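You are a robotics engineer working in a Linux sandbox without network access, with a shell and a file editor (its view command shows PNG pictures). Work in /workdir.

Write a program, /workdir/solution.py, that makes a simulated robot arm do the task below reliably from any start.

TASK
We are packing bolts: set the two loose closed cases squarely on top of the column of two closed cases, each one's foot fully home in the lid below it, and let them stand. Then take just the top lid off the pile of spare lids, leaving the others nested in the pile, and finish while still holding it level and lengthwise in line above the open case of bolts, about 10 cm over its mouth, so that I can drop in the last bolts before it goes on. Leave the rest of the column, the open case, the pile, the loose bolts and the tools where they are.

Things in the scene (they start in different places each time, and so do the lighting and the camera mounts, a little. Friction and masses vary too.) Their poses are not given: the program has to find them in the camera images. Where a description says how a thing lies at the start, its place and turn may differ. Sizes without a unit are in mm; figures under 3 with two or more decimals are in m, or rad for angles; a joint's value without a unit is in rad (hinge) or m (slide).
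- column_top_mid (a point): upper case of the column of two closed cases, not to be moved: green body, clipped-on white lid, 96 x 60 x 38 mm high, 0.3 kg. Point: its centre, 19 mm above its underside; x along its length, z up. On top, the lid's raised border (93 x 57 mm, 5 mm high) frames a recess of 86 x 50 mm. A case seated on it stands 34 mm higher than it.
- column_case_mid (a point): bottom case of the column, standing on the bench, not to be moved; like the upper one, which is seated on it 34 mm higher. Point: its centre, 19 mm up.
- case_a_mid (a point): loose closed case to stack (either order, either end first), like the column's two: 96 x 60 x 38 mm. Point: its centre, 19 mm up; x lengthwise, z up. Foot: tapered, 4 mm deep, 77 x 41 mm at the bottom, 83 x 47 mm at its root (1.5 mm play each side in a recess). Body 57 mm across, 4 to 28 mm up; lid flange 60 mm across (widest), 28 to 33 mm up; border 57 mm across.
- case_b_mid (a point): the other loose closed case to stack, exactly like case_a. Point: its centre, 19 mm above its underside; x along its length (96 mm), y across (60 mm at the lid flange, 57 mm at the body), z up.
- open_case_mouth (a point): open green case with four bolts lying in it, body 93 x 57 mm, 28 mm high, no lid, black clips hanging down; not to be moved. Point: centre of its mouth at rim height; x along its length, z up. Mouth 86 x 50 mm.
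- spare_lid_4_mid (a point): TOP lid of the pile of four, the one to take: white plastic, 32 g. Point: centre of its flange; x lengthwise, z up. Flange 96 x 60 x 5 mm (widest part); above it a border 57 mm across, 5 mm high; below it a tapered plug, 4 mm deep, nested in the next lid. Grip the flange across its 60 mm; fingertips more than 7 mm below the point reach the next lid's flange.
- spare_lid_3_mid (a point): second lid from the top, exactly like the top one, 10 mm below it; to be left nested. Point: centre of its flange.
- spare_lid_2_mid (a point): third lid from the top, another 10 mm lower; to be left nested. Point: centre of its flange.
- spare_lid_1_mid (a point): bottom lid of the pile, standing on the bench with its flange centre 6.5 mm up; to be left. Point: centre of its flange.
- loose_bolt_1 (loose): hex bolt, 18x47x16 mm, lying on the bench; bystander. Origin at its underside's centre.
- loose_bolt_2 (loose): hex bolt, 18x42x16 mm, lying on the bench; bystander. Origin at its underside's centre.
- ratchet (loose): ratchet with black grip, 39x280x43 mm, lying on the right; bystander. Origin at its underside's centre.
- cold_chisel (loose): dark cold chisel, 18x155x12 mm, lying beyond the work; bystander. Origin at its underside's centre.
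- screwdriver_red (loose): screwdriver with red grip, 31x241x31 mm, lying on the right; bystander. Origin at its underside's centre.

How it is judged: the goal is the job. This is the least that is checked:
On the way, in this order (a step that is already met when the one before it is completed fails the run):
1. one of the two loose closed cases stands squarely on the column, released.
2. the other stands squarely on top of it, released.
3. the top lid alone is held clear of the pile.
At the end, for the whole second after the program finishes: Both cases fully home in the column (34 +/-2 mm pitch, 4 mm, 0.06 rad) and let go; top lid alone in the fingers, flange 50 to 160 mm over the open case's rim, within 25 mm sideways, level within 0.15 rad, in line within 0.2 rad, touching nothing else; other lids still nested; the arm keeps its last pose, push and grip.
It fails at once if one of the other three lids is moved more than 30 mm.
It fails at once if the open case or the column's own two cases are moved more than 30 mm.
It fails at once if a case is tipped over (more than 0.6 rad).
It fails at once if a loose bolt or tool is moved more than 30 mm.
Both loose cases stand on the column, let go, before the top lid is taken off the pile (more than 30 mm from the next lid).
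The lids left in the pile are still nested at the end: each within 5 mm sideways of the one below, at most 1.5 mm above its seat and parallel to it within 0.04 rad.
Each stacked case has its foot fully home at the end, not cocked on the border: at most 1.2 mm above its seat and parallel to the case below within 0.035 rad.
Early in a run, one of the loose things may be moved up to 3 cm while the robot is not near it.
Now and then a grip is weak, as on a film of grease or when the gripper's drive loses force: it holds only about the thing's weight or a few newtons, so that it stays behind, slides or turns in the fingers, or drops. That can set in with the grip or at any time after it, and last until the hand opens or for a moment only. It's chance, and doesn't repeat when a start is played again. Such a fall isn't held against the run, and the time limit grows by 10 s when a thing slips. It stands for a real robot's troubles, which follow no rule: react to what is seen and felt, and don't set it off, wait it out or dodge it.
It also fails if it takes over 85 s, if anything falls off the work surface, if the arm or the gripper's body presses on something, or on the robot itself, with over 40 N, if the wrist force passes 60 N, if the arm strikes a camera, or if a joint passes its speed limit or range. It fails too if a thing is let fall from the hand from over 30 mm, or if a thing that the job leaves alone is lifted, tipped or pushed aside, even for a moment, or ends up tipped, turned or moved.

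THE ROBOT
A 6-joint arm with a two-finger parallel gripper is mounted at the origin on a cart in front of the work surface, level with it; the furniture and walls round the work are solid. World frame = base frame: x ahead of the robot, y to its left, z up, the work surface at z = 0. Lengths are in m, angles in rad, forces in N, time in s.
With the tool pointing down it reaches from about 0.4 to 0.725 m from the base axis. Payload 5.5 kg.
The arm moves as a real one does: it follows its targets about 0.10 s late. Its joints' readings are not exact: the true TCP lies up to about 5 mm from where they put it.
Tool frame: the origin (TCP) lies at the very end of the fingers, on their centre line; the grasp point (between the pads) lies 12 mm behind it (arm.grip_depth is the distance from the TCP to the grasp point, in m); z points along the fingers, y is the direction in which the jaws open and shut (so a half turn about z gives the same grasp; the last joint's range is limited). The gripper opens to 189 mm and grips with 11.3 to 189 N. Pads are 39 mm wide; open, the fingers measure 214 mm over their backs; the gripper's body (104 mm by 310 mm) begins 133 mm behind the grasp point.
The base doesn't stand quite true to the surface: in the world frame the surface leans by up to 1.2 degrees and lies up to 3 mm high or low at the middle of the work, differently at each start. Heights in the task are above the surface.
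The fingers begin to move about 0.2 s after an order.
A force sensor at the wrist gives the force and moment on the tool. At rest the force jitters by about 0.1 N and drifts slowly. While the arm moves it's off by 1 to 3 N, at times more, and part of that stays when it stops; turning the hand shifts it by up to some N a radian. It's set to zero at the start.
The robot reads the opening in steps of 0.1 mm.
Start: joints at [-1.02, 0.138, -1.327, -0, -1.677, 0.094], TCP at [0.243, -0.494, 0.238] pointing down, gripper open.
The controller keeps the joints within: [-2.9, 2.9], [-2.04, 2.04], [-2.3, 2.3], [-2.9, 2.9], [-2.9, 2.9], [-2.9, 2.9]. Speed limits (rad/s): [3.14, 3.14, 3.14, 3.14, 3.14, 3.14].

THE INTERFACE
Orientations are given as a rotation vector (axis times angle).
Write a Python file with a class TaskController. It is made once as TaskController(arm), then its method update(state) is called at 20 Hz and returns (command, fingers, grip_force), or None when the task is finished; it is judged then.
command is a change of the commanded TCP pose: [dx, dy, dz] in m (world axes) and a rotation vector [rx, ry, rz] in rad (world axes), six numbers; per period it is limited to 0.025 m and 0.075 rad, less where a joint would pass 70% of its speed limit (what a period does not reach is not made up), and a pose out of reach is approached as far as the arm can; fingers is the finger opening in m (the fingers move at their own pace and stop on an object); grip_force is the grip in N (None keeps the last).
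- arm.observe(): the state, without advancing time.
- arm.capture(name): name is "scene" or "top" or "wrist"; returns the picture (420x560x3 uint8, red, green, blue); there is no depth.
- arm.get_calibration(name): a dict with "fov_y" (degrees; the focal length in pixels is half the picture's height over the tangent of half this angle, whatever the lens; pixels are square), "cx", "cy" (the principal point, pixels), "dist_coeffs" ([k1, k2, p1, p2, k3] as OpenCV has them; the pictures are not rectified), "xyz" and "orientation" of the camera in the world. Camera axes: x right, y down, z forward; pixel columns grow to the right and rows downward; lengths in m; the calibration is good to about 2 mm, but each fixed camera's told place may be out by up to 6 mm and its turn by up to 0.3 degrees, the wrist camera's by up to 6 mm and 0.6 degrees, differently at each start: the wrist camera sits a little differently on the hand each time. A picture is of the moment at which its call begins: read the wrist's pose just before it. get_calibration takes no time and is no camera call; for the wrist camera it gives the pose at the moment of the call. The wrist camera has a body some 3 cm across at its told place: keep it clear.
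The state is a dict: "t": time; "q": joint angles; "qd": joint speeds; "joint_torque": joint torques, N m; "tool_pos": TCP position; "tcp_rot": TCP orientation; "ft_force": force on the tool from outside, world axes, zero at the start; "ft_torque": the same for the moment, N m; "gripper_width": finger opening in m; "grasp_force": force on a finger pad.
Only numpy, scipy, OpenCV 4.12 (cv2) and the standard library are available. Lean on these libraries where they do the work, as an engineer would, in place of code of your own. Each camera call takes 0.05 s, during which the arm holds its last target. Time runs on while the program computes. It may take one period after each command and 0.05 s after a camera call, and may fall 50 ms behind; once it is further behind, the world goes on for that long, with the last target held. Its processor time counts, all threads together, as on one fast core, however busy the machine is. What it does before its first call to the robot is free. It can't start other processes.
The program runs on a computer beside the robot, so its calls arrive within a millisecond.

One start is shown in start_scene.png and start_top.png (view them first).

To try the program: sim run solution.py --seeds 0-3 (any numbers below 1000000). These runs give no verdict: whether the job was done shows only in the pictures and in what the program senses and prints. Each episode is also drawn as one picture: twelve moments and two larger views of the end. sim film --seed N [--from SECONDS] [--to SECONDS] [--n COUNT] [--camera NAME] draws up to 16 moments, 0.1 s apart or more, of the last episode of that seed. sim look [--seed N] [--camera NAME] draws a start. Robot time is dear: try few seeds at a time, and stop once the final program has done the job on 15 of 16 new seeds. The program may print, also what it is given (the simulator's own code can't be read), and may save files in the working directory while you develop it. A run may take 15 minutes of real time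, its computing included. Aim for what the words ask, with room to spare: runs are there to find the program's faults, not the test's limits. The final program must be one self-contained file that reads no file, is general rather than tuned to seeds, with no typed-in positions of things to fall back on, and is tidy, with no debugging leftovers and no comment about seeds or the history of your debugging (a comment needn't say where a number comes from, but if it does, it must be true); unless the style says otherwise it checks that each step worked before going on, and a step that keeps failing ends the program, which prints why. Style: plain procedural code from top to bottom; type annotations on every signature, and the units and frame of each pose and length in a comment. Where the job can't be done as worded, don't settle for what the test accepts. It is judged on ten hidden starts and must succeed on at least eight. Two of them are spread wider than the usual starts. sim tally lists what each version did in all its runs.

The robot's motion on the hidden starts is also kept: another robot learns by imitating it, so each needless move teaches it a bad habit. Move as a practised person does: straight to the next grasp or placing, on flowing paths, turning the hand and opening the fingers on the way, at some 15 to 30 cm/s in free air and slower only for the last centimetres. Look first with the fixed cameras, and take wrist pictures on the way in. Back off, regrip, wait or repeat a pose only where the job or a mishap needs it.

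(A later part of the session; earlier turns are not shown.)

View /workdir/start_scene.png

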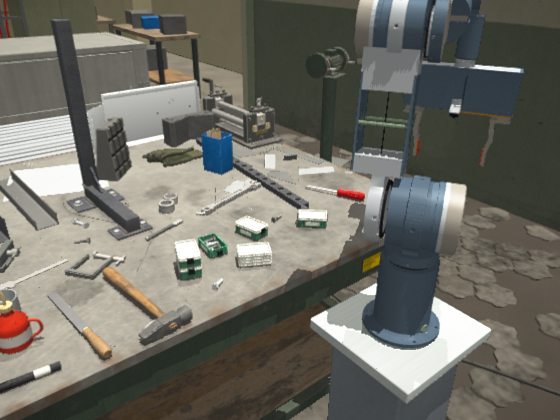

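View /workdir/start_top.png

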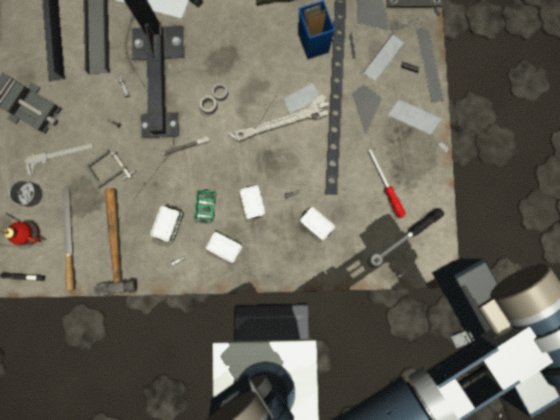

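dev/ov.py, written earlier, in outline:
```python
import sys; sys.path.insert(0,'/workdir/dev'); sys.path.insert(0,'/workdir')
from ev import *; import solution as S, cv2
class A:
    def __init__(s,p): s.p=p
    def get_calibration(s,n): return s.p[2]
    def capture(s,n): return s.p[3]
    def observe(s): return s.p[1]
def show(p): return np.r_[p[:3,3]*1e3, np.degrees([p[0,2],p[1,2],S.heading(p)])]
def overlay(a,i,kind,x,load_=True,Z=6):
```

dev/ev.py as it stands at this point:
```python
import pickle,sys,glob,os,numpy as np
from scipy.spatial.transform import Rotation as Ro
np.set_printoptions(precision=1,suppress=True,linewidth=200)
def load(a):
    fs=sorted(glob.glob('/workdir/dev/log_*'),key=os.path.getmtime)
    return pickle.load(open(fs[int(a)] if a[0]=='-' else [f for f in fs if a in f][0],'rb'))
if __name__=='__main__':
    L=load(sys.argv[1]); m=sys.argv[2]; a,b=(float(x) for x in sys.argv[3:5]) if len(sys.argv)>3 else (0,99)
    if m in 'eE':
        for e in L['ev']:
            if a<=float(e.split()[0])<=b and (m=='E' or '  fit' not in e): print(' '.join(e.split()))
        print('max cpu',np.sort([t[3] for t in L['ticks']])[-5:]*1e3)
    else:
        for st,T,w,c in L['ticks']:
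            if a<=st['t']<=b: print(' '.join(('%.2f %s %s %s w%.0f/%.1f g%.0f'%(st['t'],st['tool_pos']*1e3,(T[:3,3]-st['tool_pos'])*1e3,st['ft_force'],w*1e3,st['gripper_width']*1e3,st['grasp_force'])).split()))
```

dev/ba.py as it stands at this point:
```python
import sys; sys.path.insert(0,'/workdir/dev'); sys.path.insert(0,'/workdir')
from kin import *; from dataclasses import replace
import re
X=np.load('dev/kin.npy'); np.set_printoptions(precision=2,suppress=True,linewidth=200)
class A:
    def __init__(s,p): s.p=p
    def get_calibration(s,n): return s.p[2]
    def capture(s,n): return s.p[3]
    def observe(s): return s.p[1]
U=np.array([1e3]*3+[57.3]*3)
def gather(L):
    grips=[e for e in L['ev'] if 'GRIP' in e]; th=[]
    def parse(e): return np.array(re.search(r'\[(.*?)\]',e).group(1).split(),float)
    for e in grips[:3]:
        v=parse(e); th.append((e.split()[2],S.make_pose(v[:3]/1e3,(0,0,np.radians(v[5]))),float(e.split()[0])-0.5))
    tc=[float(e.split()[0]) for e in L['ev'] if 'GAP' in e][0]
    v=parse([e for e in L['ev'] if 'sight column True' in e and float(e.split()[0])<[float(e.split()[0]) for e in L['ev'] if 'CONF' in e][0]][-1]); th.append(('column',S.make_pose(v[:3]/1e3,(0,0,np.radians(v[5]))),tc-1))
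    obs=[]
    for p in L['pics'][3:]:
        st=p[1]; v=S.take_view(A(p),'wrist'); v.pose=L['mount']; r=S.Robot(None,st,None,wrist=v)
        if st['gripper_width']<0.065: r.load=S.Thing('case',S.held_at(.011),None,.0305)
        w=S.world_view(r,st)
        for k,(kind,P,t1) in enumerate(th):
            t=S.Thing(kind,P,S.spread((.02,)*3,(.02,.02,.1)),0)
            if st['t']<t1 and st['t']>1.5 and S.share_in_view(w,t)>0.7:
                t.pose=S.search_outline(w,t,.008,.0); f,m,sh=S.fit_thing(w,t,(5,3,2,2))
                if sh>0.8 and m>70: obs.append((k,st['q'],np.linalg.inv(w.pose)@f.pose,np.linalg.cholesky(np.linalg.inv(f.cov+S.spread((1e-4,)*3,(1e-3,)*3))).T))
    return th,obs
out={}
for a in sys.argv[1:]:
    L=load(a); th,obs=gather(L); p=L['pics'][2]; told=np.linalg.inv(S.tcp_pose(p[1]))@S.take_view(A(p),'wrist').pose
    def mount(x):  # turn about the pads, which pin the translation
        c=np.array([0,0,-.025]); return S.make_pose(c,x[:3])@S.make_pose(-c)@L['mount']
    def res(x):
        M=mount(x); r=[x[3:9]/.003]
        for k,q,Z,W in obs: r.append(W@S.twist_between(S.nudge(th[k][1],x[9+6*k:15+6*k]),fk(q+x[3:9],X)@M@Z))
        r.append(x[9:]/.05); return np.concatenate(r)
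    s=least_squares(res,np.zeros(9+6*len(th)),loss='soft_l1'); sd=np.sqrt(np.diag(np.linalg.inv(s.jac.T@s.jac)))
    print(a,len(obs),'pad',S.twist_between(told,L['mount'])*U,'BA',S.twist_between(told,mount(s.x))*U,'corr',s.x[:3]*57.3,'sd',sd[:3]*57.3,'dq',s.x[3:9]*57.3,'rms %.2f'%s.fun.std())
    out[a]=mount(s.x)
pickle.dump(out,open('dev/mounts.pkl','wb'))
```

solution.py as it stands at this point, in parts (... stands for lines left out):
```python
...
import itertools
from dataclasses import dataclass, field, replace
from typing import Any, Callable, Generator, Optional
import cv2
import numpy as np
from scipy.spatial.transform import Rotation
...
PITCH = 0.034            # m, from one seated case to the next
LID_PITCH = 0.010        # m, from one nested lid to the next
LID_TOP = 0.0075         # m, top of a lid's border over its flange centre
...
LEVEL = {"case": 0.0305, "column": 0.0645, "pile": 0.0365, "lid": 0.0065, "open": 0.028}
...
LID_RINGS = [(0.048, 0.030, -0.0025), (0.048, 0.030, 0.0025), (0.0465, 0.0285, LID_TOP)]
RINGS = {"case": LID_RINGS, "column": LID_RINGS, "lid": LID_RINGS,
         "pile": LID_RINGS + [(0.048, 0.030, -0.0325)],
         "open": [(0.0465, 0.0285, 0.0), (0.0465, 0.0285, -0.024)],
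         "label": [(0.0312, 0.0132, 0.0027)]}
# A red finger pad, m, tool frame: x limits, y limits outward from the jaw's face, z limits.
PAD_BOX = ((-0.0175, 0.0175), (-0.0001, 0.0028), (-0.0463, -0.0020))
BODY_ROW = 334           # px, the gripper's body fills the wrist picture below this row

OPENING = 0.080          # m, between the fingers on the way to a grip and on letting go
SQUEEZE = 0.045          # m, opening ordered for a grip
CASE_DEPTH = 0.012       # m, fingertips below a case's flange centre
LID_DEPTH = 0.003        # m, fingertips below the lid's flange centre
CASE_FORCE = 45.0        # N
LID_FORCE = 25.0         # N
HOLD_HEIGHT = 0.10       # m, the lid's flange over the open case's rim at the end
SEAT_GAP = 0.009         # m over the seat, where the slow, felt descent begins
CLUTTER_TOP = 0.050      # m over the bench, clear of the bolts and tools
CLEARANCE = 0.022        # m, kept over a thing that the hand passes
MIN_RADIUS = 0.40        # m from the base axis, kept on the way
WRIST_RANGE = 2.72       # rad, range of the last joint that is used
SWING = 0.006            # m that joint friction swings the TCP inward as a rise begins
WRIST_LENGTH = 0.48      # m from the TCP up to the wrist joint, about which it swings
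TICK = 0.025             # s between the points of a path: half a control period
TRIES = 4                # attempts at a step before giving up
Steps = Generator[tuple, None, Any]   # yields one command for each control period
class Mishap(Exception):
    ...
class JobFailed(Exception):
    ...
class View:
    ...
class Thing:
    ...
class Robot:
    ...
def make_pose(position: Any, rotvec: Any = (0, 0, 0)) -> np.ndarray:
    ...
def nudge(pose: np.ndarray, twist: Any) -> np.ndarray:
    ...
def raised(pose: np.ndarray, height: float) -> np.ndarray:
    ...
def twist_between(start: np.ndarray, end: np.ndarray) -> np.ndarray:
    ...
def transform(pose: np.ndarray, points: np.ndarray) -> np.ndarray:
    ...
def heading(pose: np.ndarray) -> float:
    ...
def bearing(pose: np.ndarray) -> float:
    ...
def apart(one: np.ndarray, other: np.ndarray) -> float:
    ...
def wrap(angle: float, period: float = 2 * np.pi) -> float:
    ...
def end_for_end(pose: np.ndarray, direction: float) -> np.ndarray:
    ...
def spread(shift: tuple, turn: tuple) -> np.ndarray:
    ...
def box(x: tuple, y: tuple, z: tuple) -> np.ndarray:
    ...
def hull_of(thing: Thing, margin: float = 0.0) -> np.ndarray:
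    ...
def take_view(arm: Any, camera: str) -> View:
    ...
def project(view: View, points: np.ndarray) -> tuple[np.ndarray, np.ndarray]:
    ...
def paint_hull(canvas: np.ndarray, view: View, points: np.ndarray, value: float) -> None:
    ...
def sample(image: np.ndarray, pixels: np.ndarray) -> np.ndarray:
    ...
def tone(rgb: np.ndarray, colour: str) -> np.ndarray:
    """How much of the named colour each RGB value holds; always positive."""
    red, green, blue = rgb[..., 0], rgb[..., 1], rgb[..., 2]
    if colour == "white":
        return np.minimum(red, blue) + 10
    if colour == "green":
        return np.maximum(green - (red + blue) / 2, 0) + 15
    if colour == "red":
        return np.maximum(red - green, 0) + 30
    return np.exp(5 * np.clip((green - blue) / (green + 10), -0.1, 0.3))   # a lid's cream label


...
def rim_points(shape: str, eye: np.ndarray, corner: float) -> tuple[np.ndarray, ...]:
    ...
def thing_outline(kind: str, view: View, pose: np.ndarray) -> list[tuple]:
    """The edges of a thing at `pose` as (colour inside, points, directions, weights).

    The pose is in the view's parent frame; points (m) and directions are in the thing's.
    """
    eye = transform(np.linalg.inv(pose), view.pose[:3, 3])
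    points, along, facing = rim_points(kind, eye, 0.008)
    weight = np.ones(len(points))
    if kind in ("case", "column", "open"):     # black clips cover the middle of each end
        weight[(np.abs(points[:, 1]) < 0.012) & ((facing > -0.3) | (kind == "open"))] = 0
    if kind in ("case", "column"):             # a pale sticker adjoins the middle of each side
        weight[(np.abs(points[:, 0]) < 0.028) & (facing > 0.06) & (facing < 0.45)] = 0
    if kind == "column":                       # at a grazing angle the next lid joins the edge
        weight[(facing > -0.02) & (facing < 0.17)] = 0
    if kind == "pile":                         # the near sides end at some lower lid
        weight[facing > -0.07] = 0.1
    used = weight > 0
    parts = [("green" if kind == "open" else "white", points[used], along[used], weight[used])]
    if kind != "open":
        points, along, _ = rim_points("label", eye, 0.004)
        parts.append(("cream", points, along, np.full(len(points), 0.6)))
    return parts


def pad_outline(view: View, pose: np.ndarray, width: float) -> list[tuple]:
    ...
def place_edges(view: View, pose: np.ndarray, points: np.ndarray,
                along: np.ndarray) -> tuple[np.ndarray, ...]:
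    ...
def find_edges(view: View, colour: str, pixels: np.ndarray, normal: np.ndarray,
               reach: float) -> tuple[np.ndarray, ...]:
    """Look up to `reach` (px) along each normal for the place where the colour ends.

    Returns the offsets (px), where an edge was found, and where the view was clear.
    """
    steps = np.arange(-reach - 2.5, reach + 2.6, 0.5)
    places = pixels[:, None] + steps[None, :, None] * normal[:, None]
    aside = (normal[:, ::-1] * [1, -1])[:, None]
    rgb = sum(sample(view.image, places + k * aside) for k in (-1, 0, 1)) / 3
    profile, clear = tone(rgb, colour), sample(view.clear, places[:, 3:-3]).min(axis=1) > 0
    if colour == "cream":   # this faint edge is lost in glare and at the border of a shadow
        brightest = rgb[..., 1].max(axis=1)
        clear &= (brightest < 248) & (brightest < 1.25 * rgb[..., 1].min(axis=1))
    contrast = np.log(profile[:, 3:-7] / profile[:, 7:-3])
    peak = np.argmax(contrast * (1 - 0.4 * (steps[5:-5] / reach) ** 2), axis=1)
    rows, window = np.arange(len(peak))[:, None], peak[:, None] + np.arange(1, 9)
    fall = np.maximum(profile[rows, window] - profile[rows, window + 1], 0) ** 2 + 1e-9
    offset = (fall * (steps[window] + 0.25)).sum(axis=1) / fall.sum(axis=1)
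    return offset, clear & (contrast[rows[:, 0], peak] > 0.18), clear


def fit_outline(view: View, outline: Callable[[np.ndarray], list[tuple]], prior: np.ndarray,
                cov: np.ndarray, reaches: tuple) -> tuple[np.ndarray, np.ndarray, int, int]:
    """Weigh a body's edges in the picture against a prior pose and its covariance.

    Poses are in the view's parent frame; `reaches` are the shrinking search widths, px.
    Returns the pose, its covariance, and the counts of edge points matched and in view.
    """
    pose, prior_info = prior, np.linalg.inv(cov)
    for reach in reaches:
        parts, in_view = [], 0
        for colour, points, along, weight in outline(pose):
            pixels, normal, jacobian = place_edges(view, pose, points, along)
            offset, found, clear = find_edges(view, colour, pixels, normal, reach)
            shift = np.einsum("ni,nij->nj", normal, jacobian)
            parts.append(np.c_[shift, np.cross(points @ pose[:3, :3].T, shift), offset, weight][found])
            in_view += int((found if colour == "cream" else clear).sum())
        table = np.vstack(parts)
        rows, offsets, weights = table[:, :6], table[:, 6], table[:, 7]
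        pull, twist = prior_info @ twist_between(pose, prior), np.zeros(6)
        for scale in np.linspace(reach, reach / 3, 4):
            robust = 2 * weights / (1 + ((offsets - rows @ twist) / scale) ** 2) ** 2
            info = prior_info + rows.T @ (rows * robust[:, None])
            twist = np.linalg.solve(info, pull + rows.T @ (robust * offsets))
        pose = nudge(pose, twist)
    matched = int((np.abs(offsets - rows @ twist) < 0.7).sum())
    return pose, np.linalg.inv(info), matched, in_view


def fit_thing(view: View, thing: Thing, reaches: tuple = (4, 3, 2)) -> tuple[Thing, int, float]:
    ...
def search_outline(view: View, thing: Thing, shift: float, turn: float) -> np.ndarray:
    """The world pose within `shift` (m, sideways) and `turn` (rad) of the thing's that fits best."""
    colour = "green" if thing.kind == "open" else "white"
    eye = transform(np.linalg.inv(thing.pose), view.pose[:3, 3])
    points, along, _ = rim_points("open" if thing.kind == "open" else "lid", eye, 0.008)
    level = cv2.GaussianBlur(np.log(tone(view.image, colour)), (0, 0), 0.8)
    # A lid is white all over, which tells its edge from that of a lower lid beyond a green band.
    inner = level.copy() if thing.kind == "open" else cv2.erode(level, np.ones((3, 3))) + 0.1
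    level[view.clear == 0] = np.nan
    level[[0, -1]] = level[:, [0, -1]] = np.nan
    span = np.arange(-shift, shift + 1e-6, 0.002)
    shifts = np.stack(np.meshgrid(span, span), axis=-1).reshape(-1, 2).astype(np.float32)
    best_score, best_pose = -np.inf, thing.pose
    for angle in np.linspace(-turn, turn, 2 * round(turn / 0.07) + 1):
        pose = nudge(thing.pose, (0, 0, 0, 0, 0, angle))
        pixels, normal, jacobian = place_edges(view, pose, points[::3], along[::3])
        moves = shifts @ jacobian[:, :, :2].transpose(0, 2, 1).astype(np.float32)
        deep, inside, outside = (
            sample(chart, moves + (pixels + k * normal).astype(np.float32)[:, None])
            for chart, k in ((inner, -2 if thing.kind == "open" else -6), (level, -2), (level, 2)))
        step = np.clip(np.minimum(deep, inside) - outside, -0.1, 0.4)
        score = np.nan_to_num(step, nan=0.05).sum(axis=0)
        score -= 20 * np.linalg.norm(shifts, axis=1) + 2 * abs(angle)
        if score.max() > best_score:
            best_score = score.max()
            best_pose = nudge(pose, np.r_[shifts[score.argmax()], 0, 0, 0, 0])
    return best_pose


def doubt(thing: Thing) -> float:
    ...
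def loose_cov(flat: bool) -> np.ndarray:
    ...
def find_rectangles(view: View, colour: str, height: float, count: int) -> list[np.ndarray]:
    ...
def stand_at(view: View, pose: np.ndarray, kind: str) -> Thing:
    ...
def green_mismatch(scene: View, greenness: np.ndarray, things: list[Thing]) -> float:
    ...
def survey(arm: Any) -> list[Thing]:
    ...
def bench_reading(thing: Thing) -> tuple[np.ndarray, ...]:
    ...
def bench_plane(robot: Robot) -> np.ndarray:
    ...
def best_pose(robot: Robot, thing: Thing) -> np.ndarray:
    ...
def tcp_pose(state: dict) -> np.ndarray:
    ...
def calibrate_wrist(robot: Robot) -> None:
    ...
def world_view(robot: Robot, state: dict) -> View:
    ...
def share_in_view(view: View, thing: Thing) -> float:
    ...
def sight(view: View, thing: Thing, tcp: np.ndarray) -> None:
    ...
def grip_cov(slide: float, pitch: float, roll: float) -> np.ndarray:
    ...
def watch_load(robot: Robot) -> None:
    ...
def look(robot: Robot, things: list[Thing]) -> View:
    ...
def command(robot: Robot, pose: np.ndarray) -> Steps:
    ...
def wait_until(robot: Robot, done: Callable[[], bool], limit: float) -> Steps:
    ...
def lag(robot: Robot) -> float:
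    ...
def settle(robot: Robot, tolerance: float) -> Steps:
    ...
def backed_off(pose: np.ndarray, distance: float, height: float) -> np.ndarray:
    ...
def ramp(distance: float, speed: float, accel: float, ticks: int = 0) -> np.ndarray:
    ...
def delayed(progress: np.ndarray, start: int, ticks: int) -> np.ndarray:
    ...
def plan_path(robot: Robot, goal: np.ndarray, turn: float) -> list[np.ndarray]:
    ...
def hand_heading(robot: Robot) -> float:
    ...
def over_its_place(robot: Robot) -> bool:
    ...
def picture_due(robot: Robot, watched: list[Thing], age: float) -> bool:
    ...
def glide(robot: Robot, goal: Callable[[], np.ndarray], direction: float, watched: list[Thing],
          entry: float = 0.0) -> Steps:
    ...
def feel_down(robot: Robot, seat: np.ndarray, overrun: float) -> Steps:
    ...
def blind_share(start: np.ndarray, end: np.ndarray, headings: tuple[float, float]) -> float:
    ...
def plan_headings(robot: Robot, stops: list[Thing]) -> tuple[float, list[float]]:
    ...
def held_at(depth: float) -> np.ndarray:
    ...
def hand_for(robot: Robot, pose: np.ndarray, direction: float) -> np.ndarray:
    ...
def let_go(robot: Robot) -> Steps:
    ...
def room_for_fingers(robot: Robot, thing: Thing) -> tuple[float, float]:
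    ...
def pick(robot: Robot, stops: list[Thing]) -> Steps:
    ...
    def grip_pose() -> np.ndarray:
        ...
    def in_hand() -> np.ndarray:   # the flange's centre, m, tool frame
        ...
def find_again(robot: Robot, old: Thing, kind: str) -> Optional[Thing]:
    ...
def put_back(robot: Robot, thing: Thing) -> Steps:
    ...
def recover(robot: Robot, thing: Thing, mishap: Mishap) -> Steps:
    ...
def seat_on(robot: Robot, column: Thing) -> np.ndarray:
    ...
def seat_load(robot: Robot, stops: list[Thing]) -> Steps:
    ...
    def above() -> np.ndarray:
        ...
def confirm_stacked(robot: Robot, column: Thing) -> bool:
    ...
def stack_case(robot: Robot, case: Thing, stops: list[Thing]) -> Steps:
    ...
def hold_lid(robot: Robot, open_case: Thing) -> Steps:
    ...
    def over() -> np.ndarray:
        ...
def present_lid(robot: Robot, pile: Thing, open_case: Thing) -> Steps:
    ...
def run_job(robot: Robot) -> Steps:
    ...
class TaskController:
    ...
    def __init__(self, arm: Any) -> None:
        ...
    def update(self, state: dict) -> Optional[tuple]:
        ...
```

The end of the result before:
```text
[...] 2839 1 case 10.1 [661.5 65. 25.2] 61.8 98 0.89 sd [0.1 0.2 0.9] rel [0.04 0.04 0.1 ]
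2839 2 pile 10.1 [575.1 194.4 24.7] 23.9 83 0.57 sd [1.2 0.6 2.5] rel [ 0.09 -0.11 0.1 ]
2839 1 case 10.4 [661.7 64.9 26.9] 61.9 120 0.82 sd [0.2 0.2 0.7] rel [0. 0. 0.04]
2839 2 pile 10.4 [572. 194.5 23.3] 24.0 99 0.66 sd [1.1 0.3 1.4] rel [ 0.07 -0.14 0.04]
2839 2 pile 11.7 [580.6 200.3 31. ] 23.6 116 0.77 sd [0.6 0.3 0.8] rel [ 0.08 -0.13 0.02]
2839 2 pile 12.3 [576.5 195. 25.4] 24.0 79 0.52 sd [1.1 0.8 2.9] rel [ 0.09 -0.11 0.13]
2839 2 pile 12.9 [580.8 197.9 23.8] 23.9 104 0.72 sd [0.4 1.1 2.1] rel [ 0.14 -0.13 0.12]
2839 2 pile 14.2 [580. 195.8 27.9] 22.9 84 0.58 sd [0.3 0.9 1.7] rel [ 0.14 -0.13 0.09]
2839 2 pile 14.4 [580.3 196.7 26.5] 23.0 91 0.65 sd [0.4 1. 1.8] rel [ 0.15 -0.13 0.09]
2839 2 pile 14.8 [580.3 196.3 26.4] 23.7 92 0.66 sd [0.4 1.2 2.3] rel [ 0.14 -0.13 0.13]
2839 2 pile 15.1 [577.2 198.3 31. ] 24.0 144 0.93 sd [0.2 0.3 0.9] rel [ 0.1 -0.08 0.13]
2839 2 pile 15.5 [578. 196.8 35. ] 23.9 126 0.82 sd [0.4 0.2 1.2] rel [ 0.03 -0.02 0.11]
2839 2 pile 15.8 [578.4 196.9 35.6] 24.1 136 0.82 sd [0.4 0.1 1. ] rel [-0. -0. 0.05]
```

```bash
cd /workdir; python3 - <<'E'
s=open('solution.py').read()
a='''    return np.exp(5 * np.clip((green - blue) / (green + 10), -0.1, 0.3))   # a lid's cream label'''
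assert a in s
s=s.replace(a,'''    return (100 / (blue + 10)) ** 4   # a lid's label is a little darker than the lid''')
s=s.replace('''        return np.minimum(red, blue) + 10''','''        return np.maximum(np.minimum(red, 2 * blue - red), 0) + 10   # the bench is warmer''')
open('solution.py','w').write(s)
E
cat > dev/o2.py <<'E'
from ov import *
def idx(a,t): return int(np.argmin([abs(p[1]['t']-t) for p in load(a)['pics']]))
J=[('224292839',t,(576.8,196.4,32,24)) for t in (15.1,15.5,15.8)]+[('224320351',19.1,(414.8,-248.8,30.2,163)),('224285686',14.4,(681.5,-29.3,29.6,145.6)),('224302874',20.5,(554.6,48,32,71))]
sheet([overlay(a,idx(a,t),'pile',x,False) for a,t,x in J])
E
python3 dev/o2.py
```

View /workdir/dev/m.png

```text
224292839 24 [577.2 198.2  31.    0.6  -0.9  24. ] 144 0.93
224292839 25 [578.  196.9  34.8   0.5  -1.1  23.9] 126 0.83
224292839 26 [578.4 196.9  35.6   0.   -0.4  24.1] 135 0.82
224320351 30 [ 413.9 -247.5   27.6    0.5   -0.4  162.7] 153 0.92
224285686 19 [681.7 -27.8  26.9  -0.3   0.2 145.1] 95 0.87
224302874 45 [554.6  48.   32.2  -0.1  -0.2  70.9] 83 0.68
```

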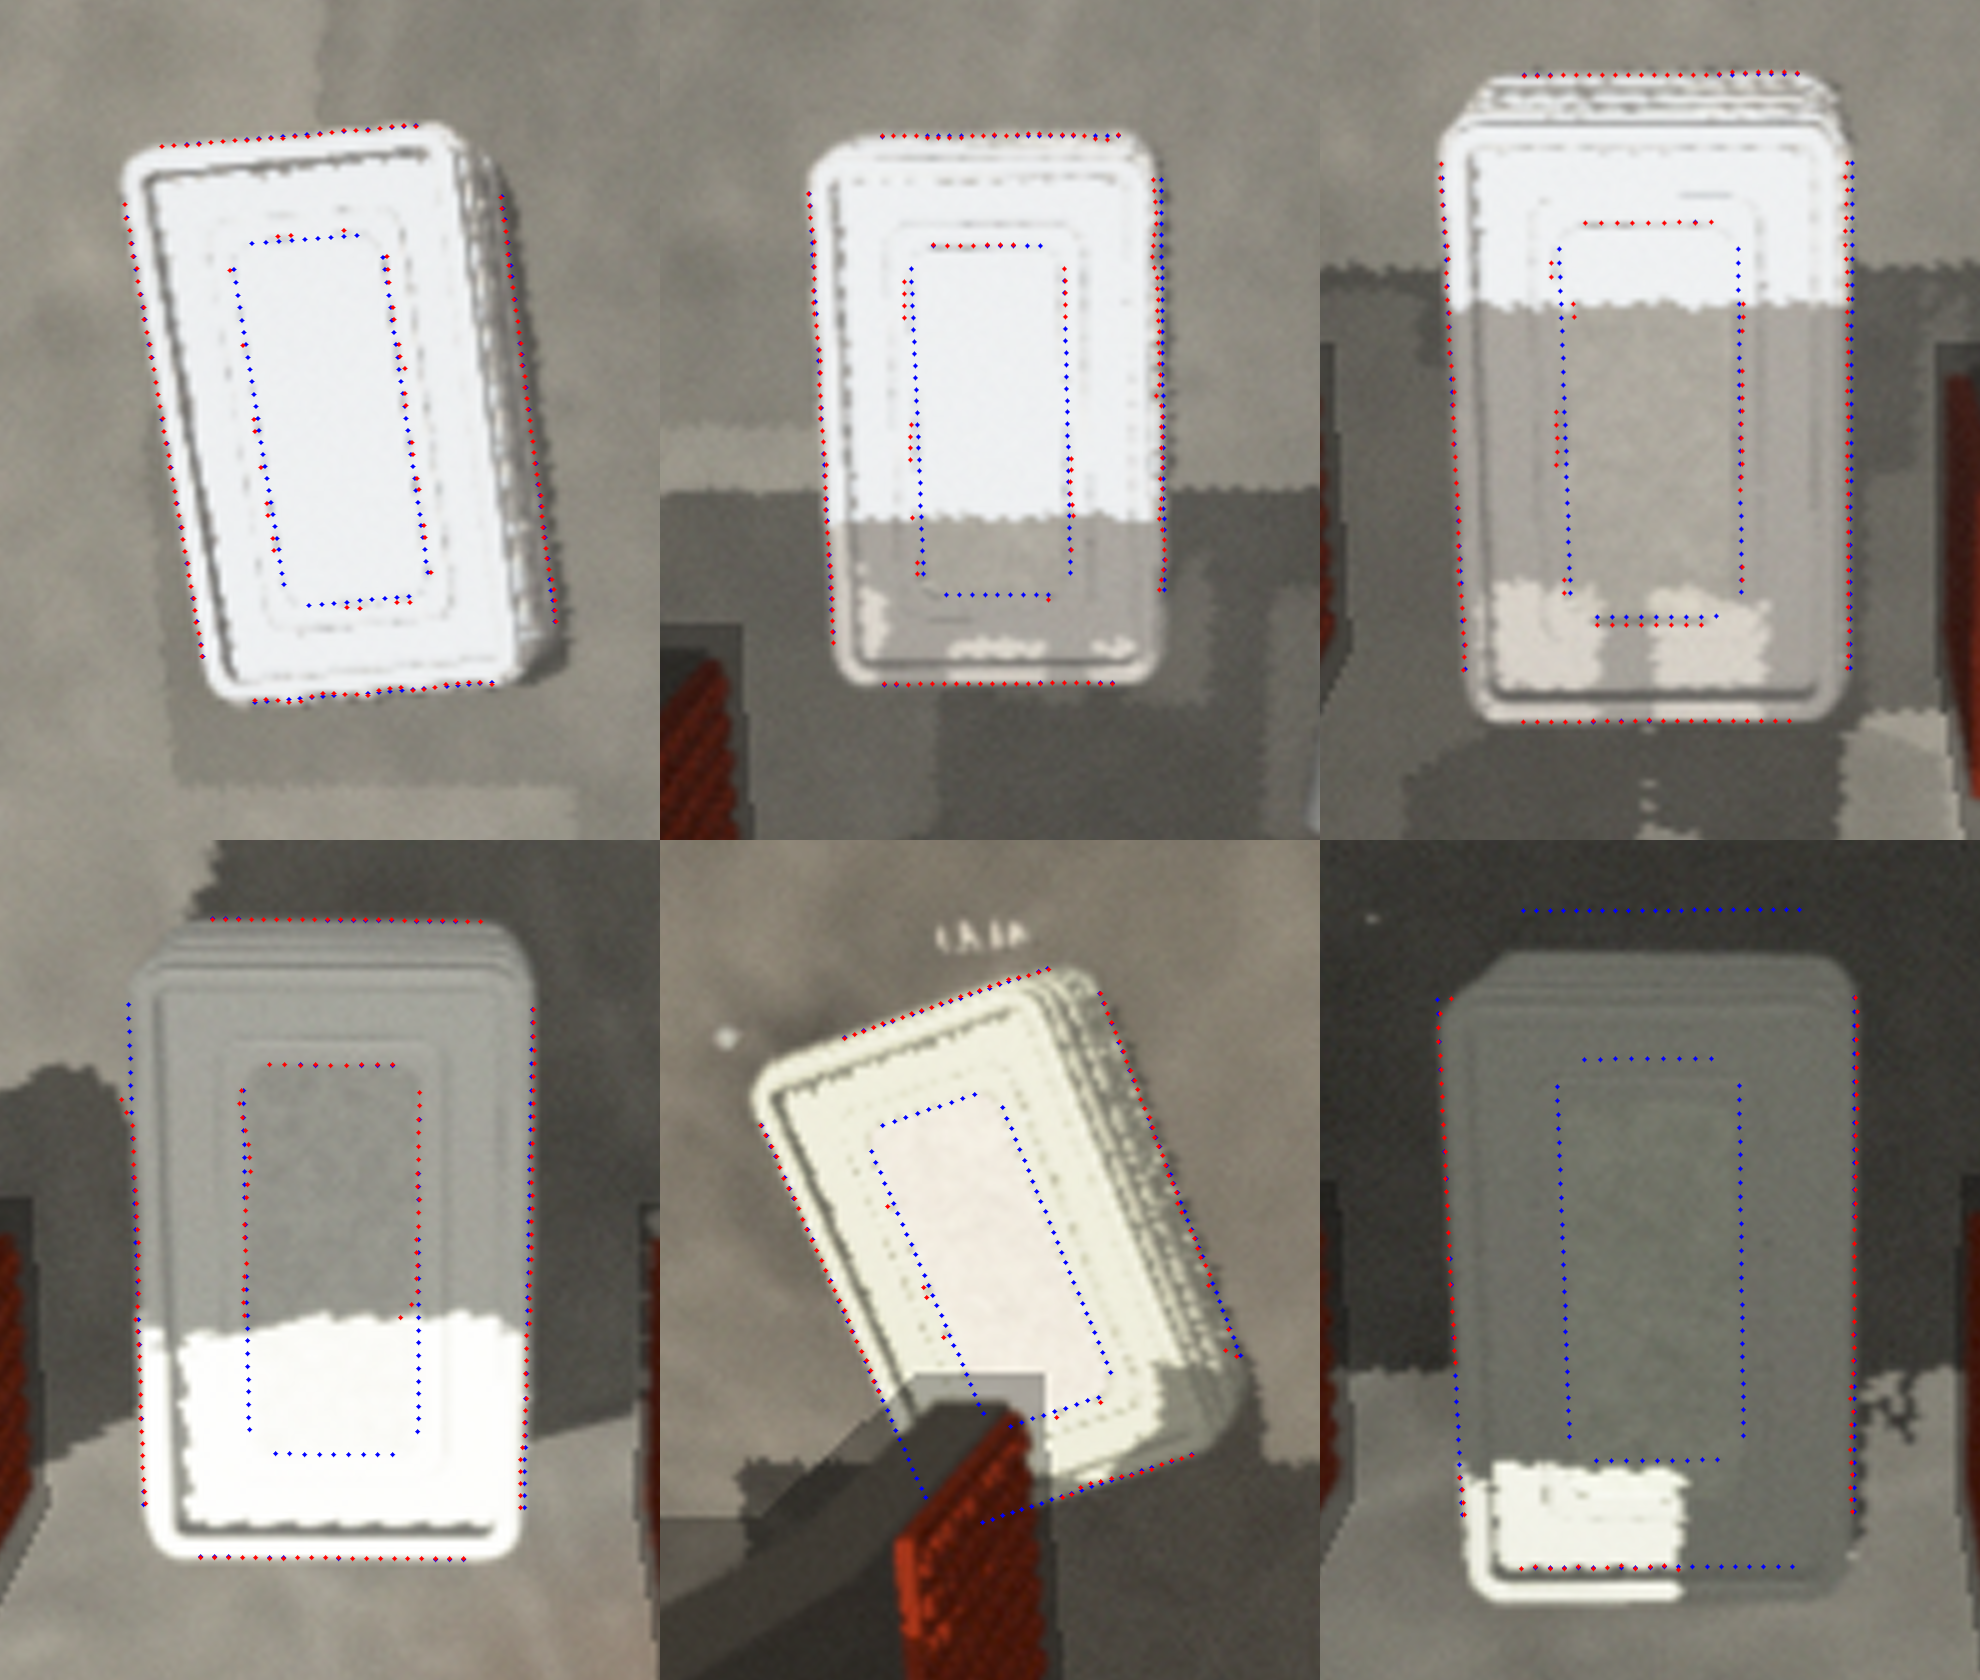

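```bash
cd /workdir; cat > dev/edit3.py <<'E'
s=open('solution.py').read()
def rep(a,b):
    global s
    assert s.count(a)==1,a
    s=s.replace(a,b)
def block(start,end,new):
    global s
    a=s.index(start); b=s.index(end,a); s=s[:a]+new+s[b:]
s=s.replace('"cream"','"label"')
rep('LID_DEPTH = 0.003  ','LID_DEPTH = 0.0028 ')
block('''    steps = np.arange(-reach - 2.5''','def fit_outline','''    steps = np.arange(-reach - 4, reach + 4.1, 0.5)
    places = pixels[:, None] + steps[None, :, None] * normal[:, None]
    aside = (normal[:, ::-1] * [1, -1])[:, None]
    rgb = sum(sample(view.image, places + k * aside) for k in (-1, 0, 1)) / 3
    profile, clear = tone(rgb, colour), sample(view.clear, places[:, 6:-6]).min(axis=1) > 0
    level = {k / 2: np.log(profile[:, 8 + k:len(steps) - 8 + k]) for k in (-8, -5, -2, 2, 5, 8)}
    contrast = level[-1] - level[1]
    if colour == "label":   # a faint step that a thin line or the border of a shadow would mimic
        contrast = np.minimum.reduce([level[-4], level[-2.5], level[-1]]) - level[1]
        contrast[contrast > 0.8] = 0
    if colour == "white":   # the lid's border casts a thin shadow, with more white beyond it
        thin = level[-1] - np.maximum(level[2.5], level[4]) < 0.08
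        contrast[thin & (contrast < 0.75)] = 0
    peak = np.argmax(contrast * (1 - 0.4 * (steps[8:-8] / reach) ** 2), axis=1)
    rows, window = np.arange(len(peak))[:, None], peak[:, None] + np.arange(4, 12)
    fall = np.maximum(profile[rows, window] - profile[rows, window + 1], 0) ** 2 + 1e-9
    offset = (fall * (steps[window] + 0.25)).sum(axis=1) / fall.sum(axis=1)
    return offset, clear & (contrast[rows[:, 0], peak] > 0.18), clear


''')
rep('''        weight[facing > -0.07] = 0.1
''','''        weight = np.interp(facing, (-0.08, -0.04, 0.0), (1, 0.08, 0.01))
''')
rep('''rim_points("open" if thing.kind == "open" else "lid", eye, 0.008)''','rim_points(thing.kind, eye, 0.008)')
rep('''    # A lid is white all over, which tells its edge from that of a lower lid beyond a green band.
    inner = level.copy() if thing.kind == "open" else cv2.erode(level, np.ones((3, 3))) + 0.1
''','''    # Green or black just inside an edge shows that it belongs to a lower lid of the column.
    inner = cv2.erode(level, np.ones((3, 3))) + (0.7 if thing.kind == "column" else np.inf)
''')
block('''        deep, inside, outside = (''','''        score -= 20''','''        deep, inside, outside, beyond = (
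            sample(chart, moves + (pixels + k * normal).astype(np.float32)[:, None])
            for chart, k in ((inner, -6), (level, -1.5), (level, 1.5), (level, 4)))
        steps = np.clip(np.minimum(deep, inside) - np.array([outside, beyond]), -0.05, 0.3)
        score = np.nan_to_num(steps, nan=0.04).mean(axis=0).sum(axis=0)
''')
rep('else np.inf)','else 9.0)')
rep('''        score -= 20 * np.linalg.norm(shifts, axis=1) + 2 * abs(angle)''','''        score -= 15 * np.linalg.norm(shifts, axis=1) + 1.5 * abs(angle)''')
open('solution.py','w').write(s)
E
python3 dev/edit3.py
cat > dev/bench.py <<'E'
import sys; sys.path.insert(0,'/workdir/dev'); sys.path.insert(0,'/workdir')
from ov import *; import re
def parse(e): return np.array(re.search(r'\[(.*?)\]',e).group(1).split(),float)
rng=np.random.default_rng(0); tot={}; bad=[]
for a in sys.argv[1:]:
    L=load(a); a0=A(L['pics'][2]); r=S.Robot(a0,a0.observe(),None); S.calibrate_wrist(r)
    grips=[e for e in L['ev'] if 'GRIP' in e]; th=[(e.split()[2],parse(e),float(e.split()[0])-0.3) for e in grips[:3]]
    tc=[float(e.split()[0]) for e in L['ev'] if 'GAP' in e][0]; t1=[float(e.split()[0]) for e in L['ev'] if 'CONF' in e][0]
    th.append(('column',parse([e for e in L['ev'] if 'sight column True' in e and float(e.split()[0])<t1][-1]),tc-.5))
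    for kind,v,t1 in th:
        P=S.make_pose(v[:3]/1e3,(0,0,np.radians(v[5]))); R=[]
        for i,p in enumerate(L['pics']):
            st=p[1]
            if i<3 or p[0]!='wrist' or not 1.5<st['t']<t1 or S.apart(S.tcp_pose(st),P)>.22: continue
            r.wrist.image=p[3].astype('f4'); r.load=S.Thing('case',S.held_at(.011),None,.0305) if st['gripper_width']<0.065 else None
            w=S.world_view(r,st); t=S.Thing(kind,S.nudge(P,rng.uniform(-1,1,6)*[.012,.012,.003,0,0,.04]),S.loose_cov(True),0)
            if S.share_in_view(w,t)>0.35:
                S.sight(w,t,st['tool_pos']); R.append((i,t,(np.linalg.inv(S.tcp_pose(st))@P)[:3,3]))
        G=[x for x in R if x[1].sighted]; T=tot.setdefault(kind,[0,0,0]); T[0]+=len(R); T[1]+=len(G)
        if not G: print(a,kind,'none'); continue
        use=G
        for it in range(3):
            I=[np.linalg.inv(x[1].cov[:3,:3]) for x in use]; m=np.linalg.solve(sum(I),sum(i@x[1].pose[:3,3] for i,x in zip(I,use)))
            d=np.array([np.sqrt((x[1].pose[:3,3]-m)@np.linalg.solve(x[1].cov[:3,:3],x[1].pose[:3,3]-m)) for x in G]); use=[x for x,k in zip(G,d) if k<max(3,np.median(d)*1.01)]
        print(a,kind,len(R),len(G),'consensus',m*1e3,'run',v[:3],'maha',d.round(1))
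        for x,k in zip(G,d):
            if k>3.5: T[2]+=1; print('      BAD',x[0],(x[1].pose[:3,3]-m)*1e3,'rel',x[2]*100); bad.append((a,x[0],kind,tuple(show(x[1].pose)[[0,1,2,5]])))
print(tot); pickle.dump(bad,open('dev/bad.pkl','wb'))
E
python3 dev/bench.py 224060728 224285686 224320351 224302874 224292839 | tr -s ' '
```

```text
224060728 case 6 6 consensus [ 564.9 -348.9 26.4] run [ 565.4 -349.1 26.2] maha [1.4 1.1 1. 0.4 0.7 1.3]
224060728 case 4 4 consensus [580.6 310.2 33.2] run [580.4 310.9 33.9] maha [1.7 1.1 0.8 0.9]
224060728 pile 9 9 consensus [454. 294.6 38.2] run [454.5 294.5 38.6] maha [1.7 1. 0.6 0.7 1. 2.2 1.1 1. 1.2]
224060728 column 4 2 consensus [641.2 -83.5 61.9] run [641.6 -82.9 63.5] maha [0.3 0.3]
224285686 case 2 2 consensus [408.1 242.7 28.1] run [407.8 242.4 28.3] maha [0.6 0.4]
224285686 case 6 6 consensus [565.4 154.8 23.5] run [563.9 153.8 25.1] maha [15.5 23.3 8.2 4.5 0.8 1.6]
 BAD 3 [-8.2 13.4 12.9] rel [ -1.1 -16.5 4.6]
 BAD 4 [ 23.5 21.1 -14.1] rel [ 4.5 -17.5 3.4]
 BAD 5 [ 12.7 -2. -10.7] rel [ 4.6 -17.3 2.6]
 BAD 6 [ 5.6 1.3 -7.6] rel [ -4.2 -11.3 8.9]
224285686 pile 14 6 consensus [681.7 -29.5 30.2] run [681. -29. 28.4] maha [0.2 0.5 0.3 0.4 0.9 0.2]
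224285686 column 2 1 consensus [ 537.9 -122.7 56.9] run [ 537. -117.2 57.4] maha [0.]
224320351 case 2 2 consensus [663.3 205.4 30.3] run [663. 205.3 29. ] maha [0.2 0.1]
224320351 case 9 9 consensus [630.7 -44.4 27.3] run [630.6 -44.5 26.2] maha [1.5 0.5 2.3 2.6 1.3 2.8 0.8 0.9 2.4]
224320351 pile 14 14 consensus [ 414.7 -248.6 30.2] run [ 415.3 -249. 30.7] maha [0.3 0.3 0.2 0.3 0.9 0.9 1.6 0.3 0.3 0.4 0.7 0.8 0.7 2.6]
224320351 column 3 3 consensus [417.6 -98.7 61.7] run [417.3 -99.2 60.1] maha [4.2 0.4 0.3]
 BAD 3 [-3.7 0.6 -7.3] rel [-4.9 14.7 6.7]
224302874 case 1 1 consensus [ 522.9 -336.5 22.7] run [ 522.9 -336.9 22.4] maha [0.]
224302874 case 2 1 consensus [460.7 294.3 25.3] run [461. 293.7 24.2] maha [0.]
224302874 pile 17 2 consensus [551.1 40.8 28.6] run [555.4 48.3 33.1] maha [0.9 0.5]
224302874 column 2 1 consensus [681.1 168. 63.4] run [681.4 167.5 61.9] maha [0.]
224292839 case 2 2 consensus [539.2 -89.6 28.9] run [538.8 -90.1 28.8] maha [1.6 0.7]
224292839 case 6 4 consensus [661.6 64.9 26. ] run [662.1 64.9 26.5] maha [3.5 1.6 0.8 1.3]
224292839 pile 17 10 consensus [577.1 197.6 32.2] run [576.8 196.4 31.1] maha [2.7 2.6 1.9 1.2 1.6 1. 1.8 1.5 0.7 1.8]
224292839 column 3 3 consensus [469.2 38.8 62.4] run [469.5 38.6 63.4] maha [0.2 0.3 0.3]
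{'case': [40, 37, 4], 'pile': [71, 41, 0], 'column': [14, 10, 1]}
```

```bash
cd /workdir; python3 dev/ev.py 224285686 e 4.3 7.8;  python3 dev/ev.py 224302874 E 19 23; cat > dev/o2.py <<'E'
from ov import *
B=pickle.load(open('dev/bad.pkl','rb'))
def idx(a,t): return int(np.argmin([abs(p[1]['t']-t) for p in load(a)['pics']]))
J=[overlay(a,i,k,x,load(a)['pics'][i][1]['gripper_width']<.065) for a,i,k,x in (B[1],B[3],B[4])]
J+=[overlay('224285686',idx('224285686',5.6),'column',(537.9,-122.7,56.9,95.7)),overlay('224285686',idx('224285686',5.9),'column',(537.9,-122.7,56.9,95.7)),overlay('224302874',45,'pile',(551.1,40.8,28.6,71),False)]
sheet(J)
E
python3 dev/o2.py
```

View /workdir/dev/m.png

```text
5.64 pic 7 sight column False [ 535.5 -112.3 64.5 0. 0. 96.2] doubt 10.00 best [ 535.5 -112.3 64.5 0.1 0.4 96.2] rel [ -77. -137. 270.]
5.94 pic 8 sight column True [ 537. -117.2 57.4 0. -0.1 95.8] doubt 0.43 best [ 536.5 -117.2 59.4 0.3 -0.2 95.8] rel [-49. -68. 294.]
7.39 GAP 0.73 lat [ 0.4 -0.4] load [ -0.2 -0.2 -11.1 -0.4 0.1 0.1]
7.69 CONFIRM True [ 0.3 -1.1 1.3 -1.1 0.3 -0. ]
max cpu [ 29.8  30.3  31.3  33.6 265.8]
19.44 fit pile (5, 3, 2, 2) 35 0.90 [551.9 31.9 36.6 -0. 0. 71.2]
19.44 pic 42 sight pile False [554.4 41.3 36.5 0. 0. 71.8] doubt 10.00 best [554.4 41.3 31.1 -0.5 -0.3 71.8] rel [ 31. 121. 412.]
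19.79 fit pile (5, 3, 2, 2) 98 0.79 [556.6 48.2 34.9 -0.1 -0.1 71. ]
19.79 pic 43 sight pile True [556.6 48.2 34.9 -0.1 -0.1 71. ] doubt 1.62 best [554.9 46.8 31.4 -0.5 -0.3 71. ] rel [-22. 70. 401.]
20.14 fit pile (4, 3, 2) 93 0.73 [556.4 48.3 34.7 -0.1 -0.1 71.1]
20.14 pic 44 sight pile True [556.4 48.3 34.7 -0.1 -0.1 71.1] doubt 0.92 best [555.4 47.2 31.7 -0.6 -0.2 71. ] rel [-31. 26. 369.]
20.49 fit pile (4, 3, 2) 80 0.62 [555.4 48.3 33.1 -0.4 -0.1 71.1]
20.49 pic 45 sight pile True [555.4 48.3 33.1 -0.4 -0.1 71.1] doubt 0.69 best [555. 47.7 31.7 -0.6 -0.3 71.1] rel [-25. 20. 302.]
21.29 GRIP pile [555.4 48.3 33.1 -0.4 -0.1 71.1] best z 31.7 w 59.7
21.44 fit lid (2, 2) 90 0.74 [-0.7 -0.1 -0.9 -0.8 -0.1 0.1]
21.44 fit lid (10, 6, 3, 2) 92 0.75 [-0.7 -0.1 -1. -2. -0. 0.1]
21.44 fit open (5, 3, 2, 2) 81 1.00 [703.3 -10.1 25.2 -0.1 -0.1 51.5]
21.44 pic 46 sight open True [703.3 -10.1 25.2 -0.1 -0.1 51.5] doubt 0.35 best [703.5 -10.3 24.6 -0.5 -0.2 51.7] rel [137. 32. 265.]
21.74 fit lid (2, 2) 61 0.50 [-0.6 -0.2 -1. -1.2 -0.1 -0. ]
21.74 fit lid (10, 6, 3, 2) 68 0.56 [ 4. -0.1 -4.5 5. -0. -0.1]
21.74 fit lid (10, 6, 3, 2) 69 0.57 [ 3.9 -0.1 -4.2 5.5 -0. -0.1]
21.74 fit lid (10, 6, 3, 2) 70 0.57 [ 3.8 -0.1 -3.9 5.8 -0. -0.1]
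21.74 fit open (4, 3, 2) 92 1.00 [703.2 -10.1 25.2 -0. -0.2 51.4]
21.74 pic 47 sight open True [703.2 -10.1 25.2 -0. -0.2 51.4] doubt 0.26 best [703.2 -10.3 24.7 -0.5 -0.2 51.6] rel [127. 17. 299.]
22.04 fit lid (2, 2) 61 0.48 [-0.6 -0.1 -0.8 -1.1 -0.1 0.1]
22.04 fit lid (10, 6, 3, 2) 79 0.62 [-4.3 -0.1 0.1 -9.3 -0.1 0. ]
22.04 fit lid (10, 6, 3, 2) 79 0.62 [-4.4 -0.1 0.4 -9.2 -0.1 0. ]
22.04 fit lid (10, 6, 3, 2) 78 0.61 [-4.4 -0.1 0.4 -9.2 -0. 0. ]
22.04 fit open (4, 3, 2) 57 0.69 [702.5 -10.9 24.3 -0.4 0.1 51.5]
22.04 pic 48 sight open True [702.5 -10.9 24.3 -0.4 0.1 51.5] doubt 0.34 best [702.5 -11.1 24.1 -0.5 -0.2 51.6] rel [ 60. -10. 345.]
22.34 fit lid (2, 2) 70 0.56 [-0.6 -0.1 -0.9 -1.2 -0.1 0.1]
22.34 fit lid (10, 6, 3, 2) 80 0.63 [-4.5 -0.1 0.7 -8.7 -0. 0.1]
22.34 fit lid (10, 6, 3, 2) 81 0.64 [-4.5 -0.1 0.9 -8.6 -0. 0.1]
22.34 fit lid (10, 6, 3, 2) 81 0.64 [-4.6 -0.1 1.1 -8.6 -0. 0.1]
22.34 fit open (4, 3, 2) 34 0.94 [702.2 -10.2 24.6 -0.5 -0. 51.6]
22.34 pic 49 sight open True [702.2 -10.2 24.6 -0.5 -0. 51.6] doubt 0.31 best [702.2 -10.3 24.2 -0.6 -0.2 51.6] rel [ -8. -0. 349.]
22.64 fit lid (2, 2) 74 0.58 [-0.6 -0.1 -0.8 -1.2 -0.1 0. ]
22.64 fit lid (10, 6, 3, 2) 79 0.63 [-4.5 -0.1 0.9 -8.7 -0. 0.1]
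22.64 fit lid (10, 6, 3, 2) 78 0.62 [-4.5 -0.1 1. -8.6 -0. 0.1]
22.64 fit lid (10, 6, 3, 2) 80 0.63 [-4.6 -0.1 1.2 -8.5 -0. 0.1]
22.74 END load [-0.7 -0.1 -0.9 -0.8 -0.1 0.1] classes [372.2 505.5] open seen [True]
max cpu [ 36.5  36.9  40.7  49.7 264.1]
224285686 4 [589.1 176.    9.1  -0.2   0.3 108.6] 69 0.93
224285686 6 [571.4 156.3  15.    0.    0.1 108.9] 36 1.0
224320351 3 [413.7 -98.1  54.   -0.   -0.8 102.8] 67 1.0
224285686 7 [ 537.9 -122.7   59.2   -0.    -0.    95.6] 29 1.0
224285686 8 [ 537.9 -122.7   57.    -0.1    0.2   95.5] 51 1.0
224302874 45 [552.7  42.7  31.7   0.   -0.1  71.2] 74 0.58
```

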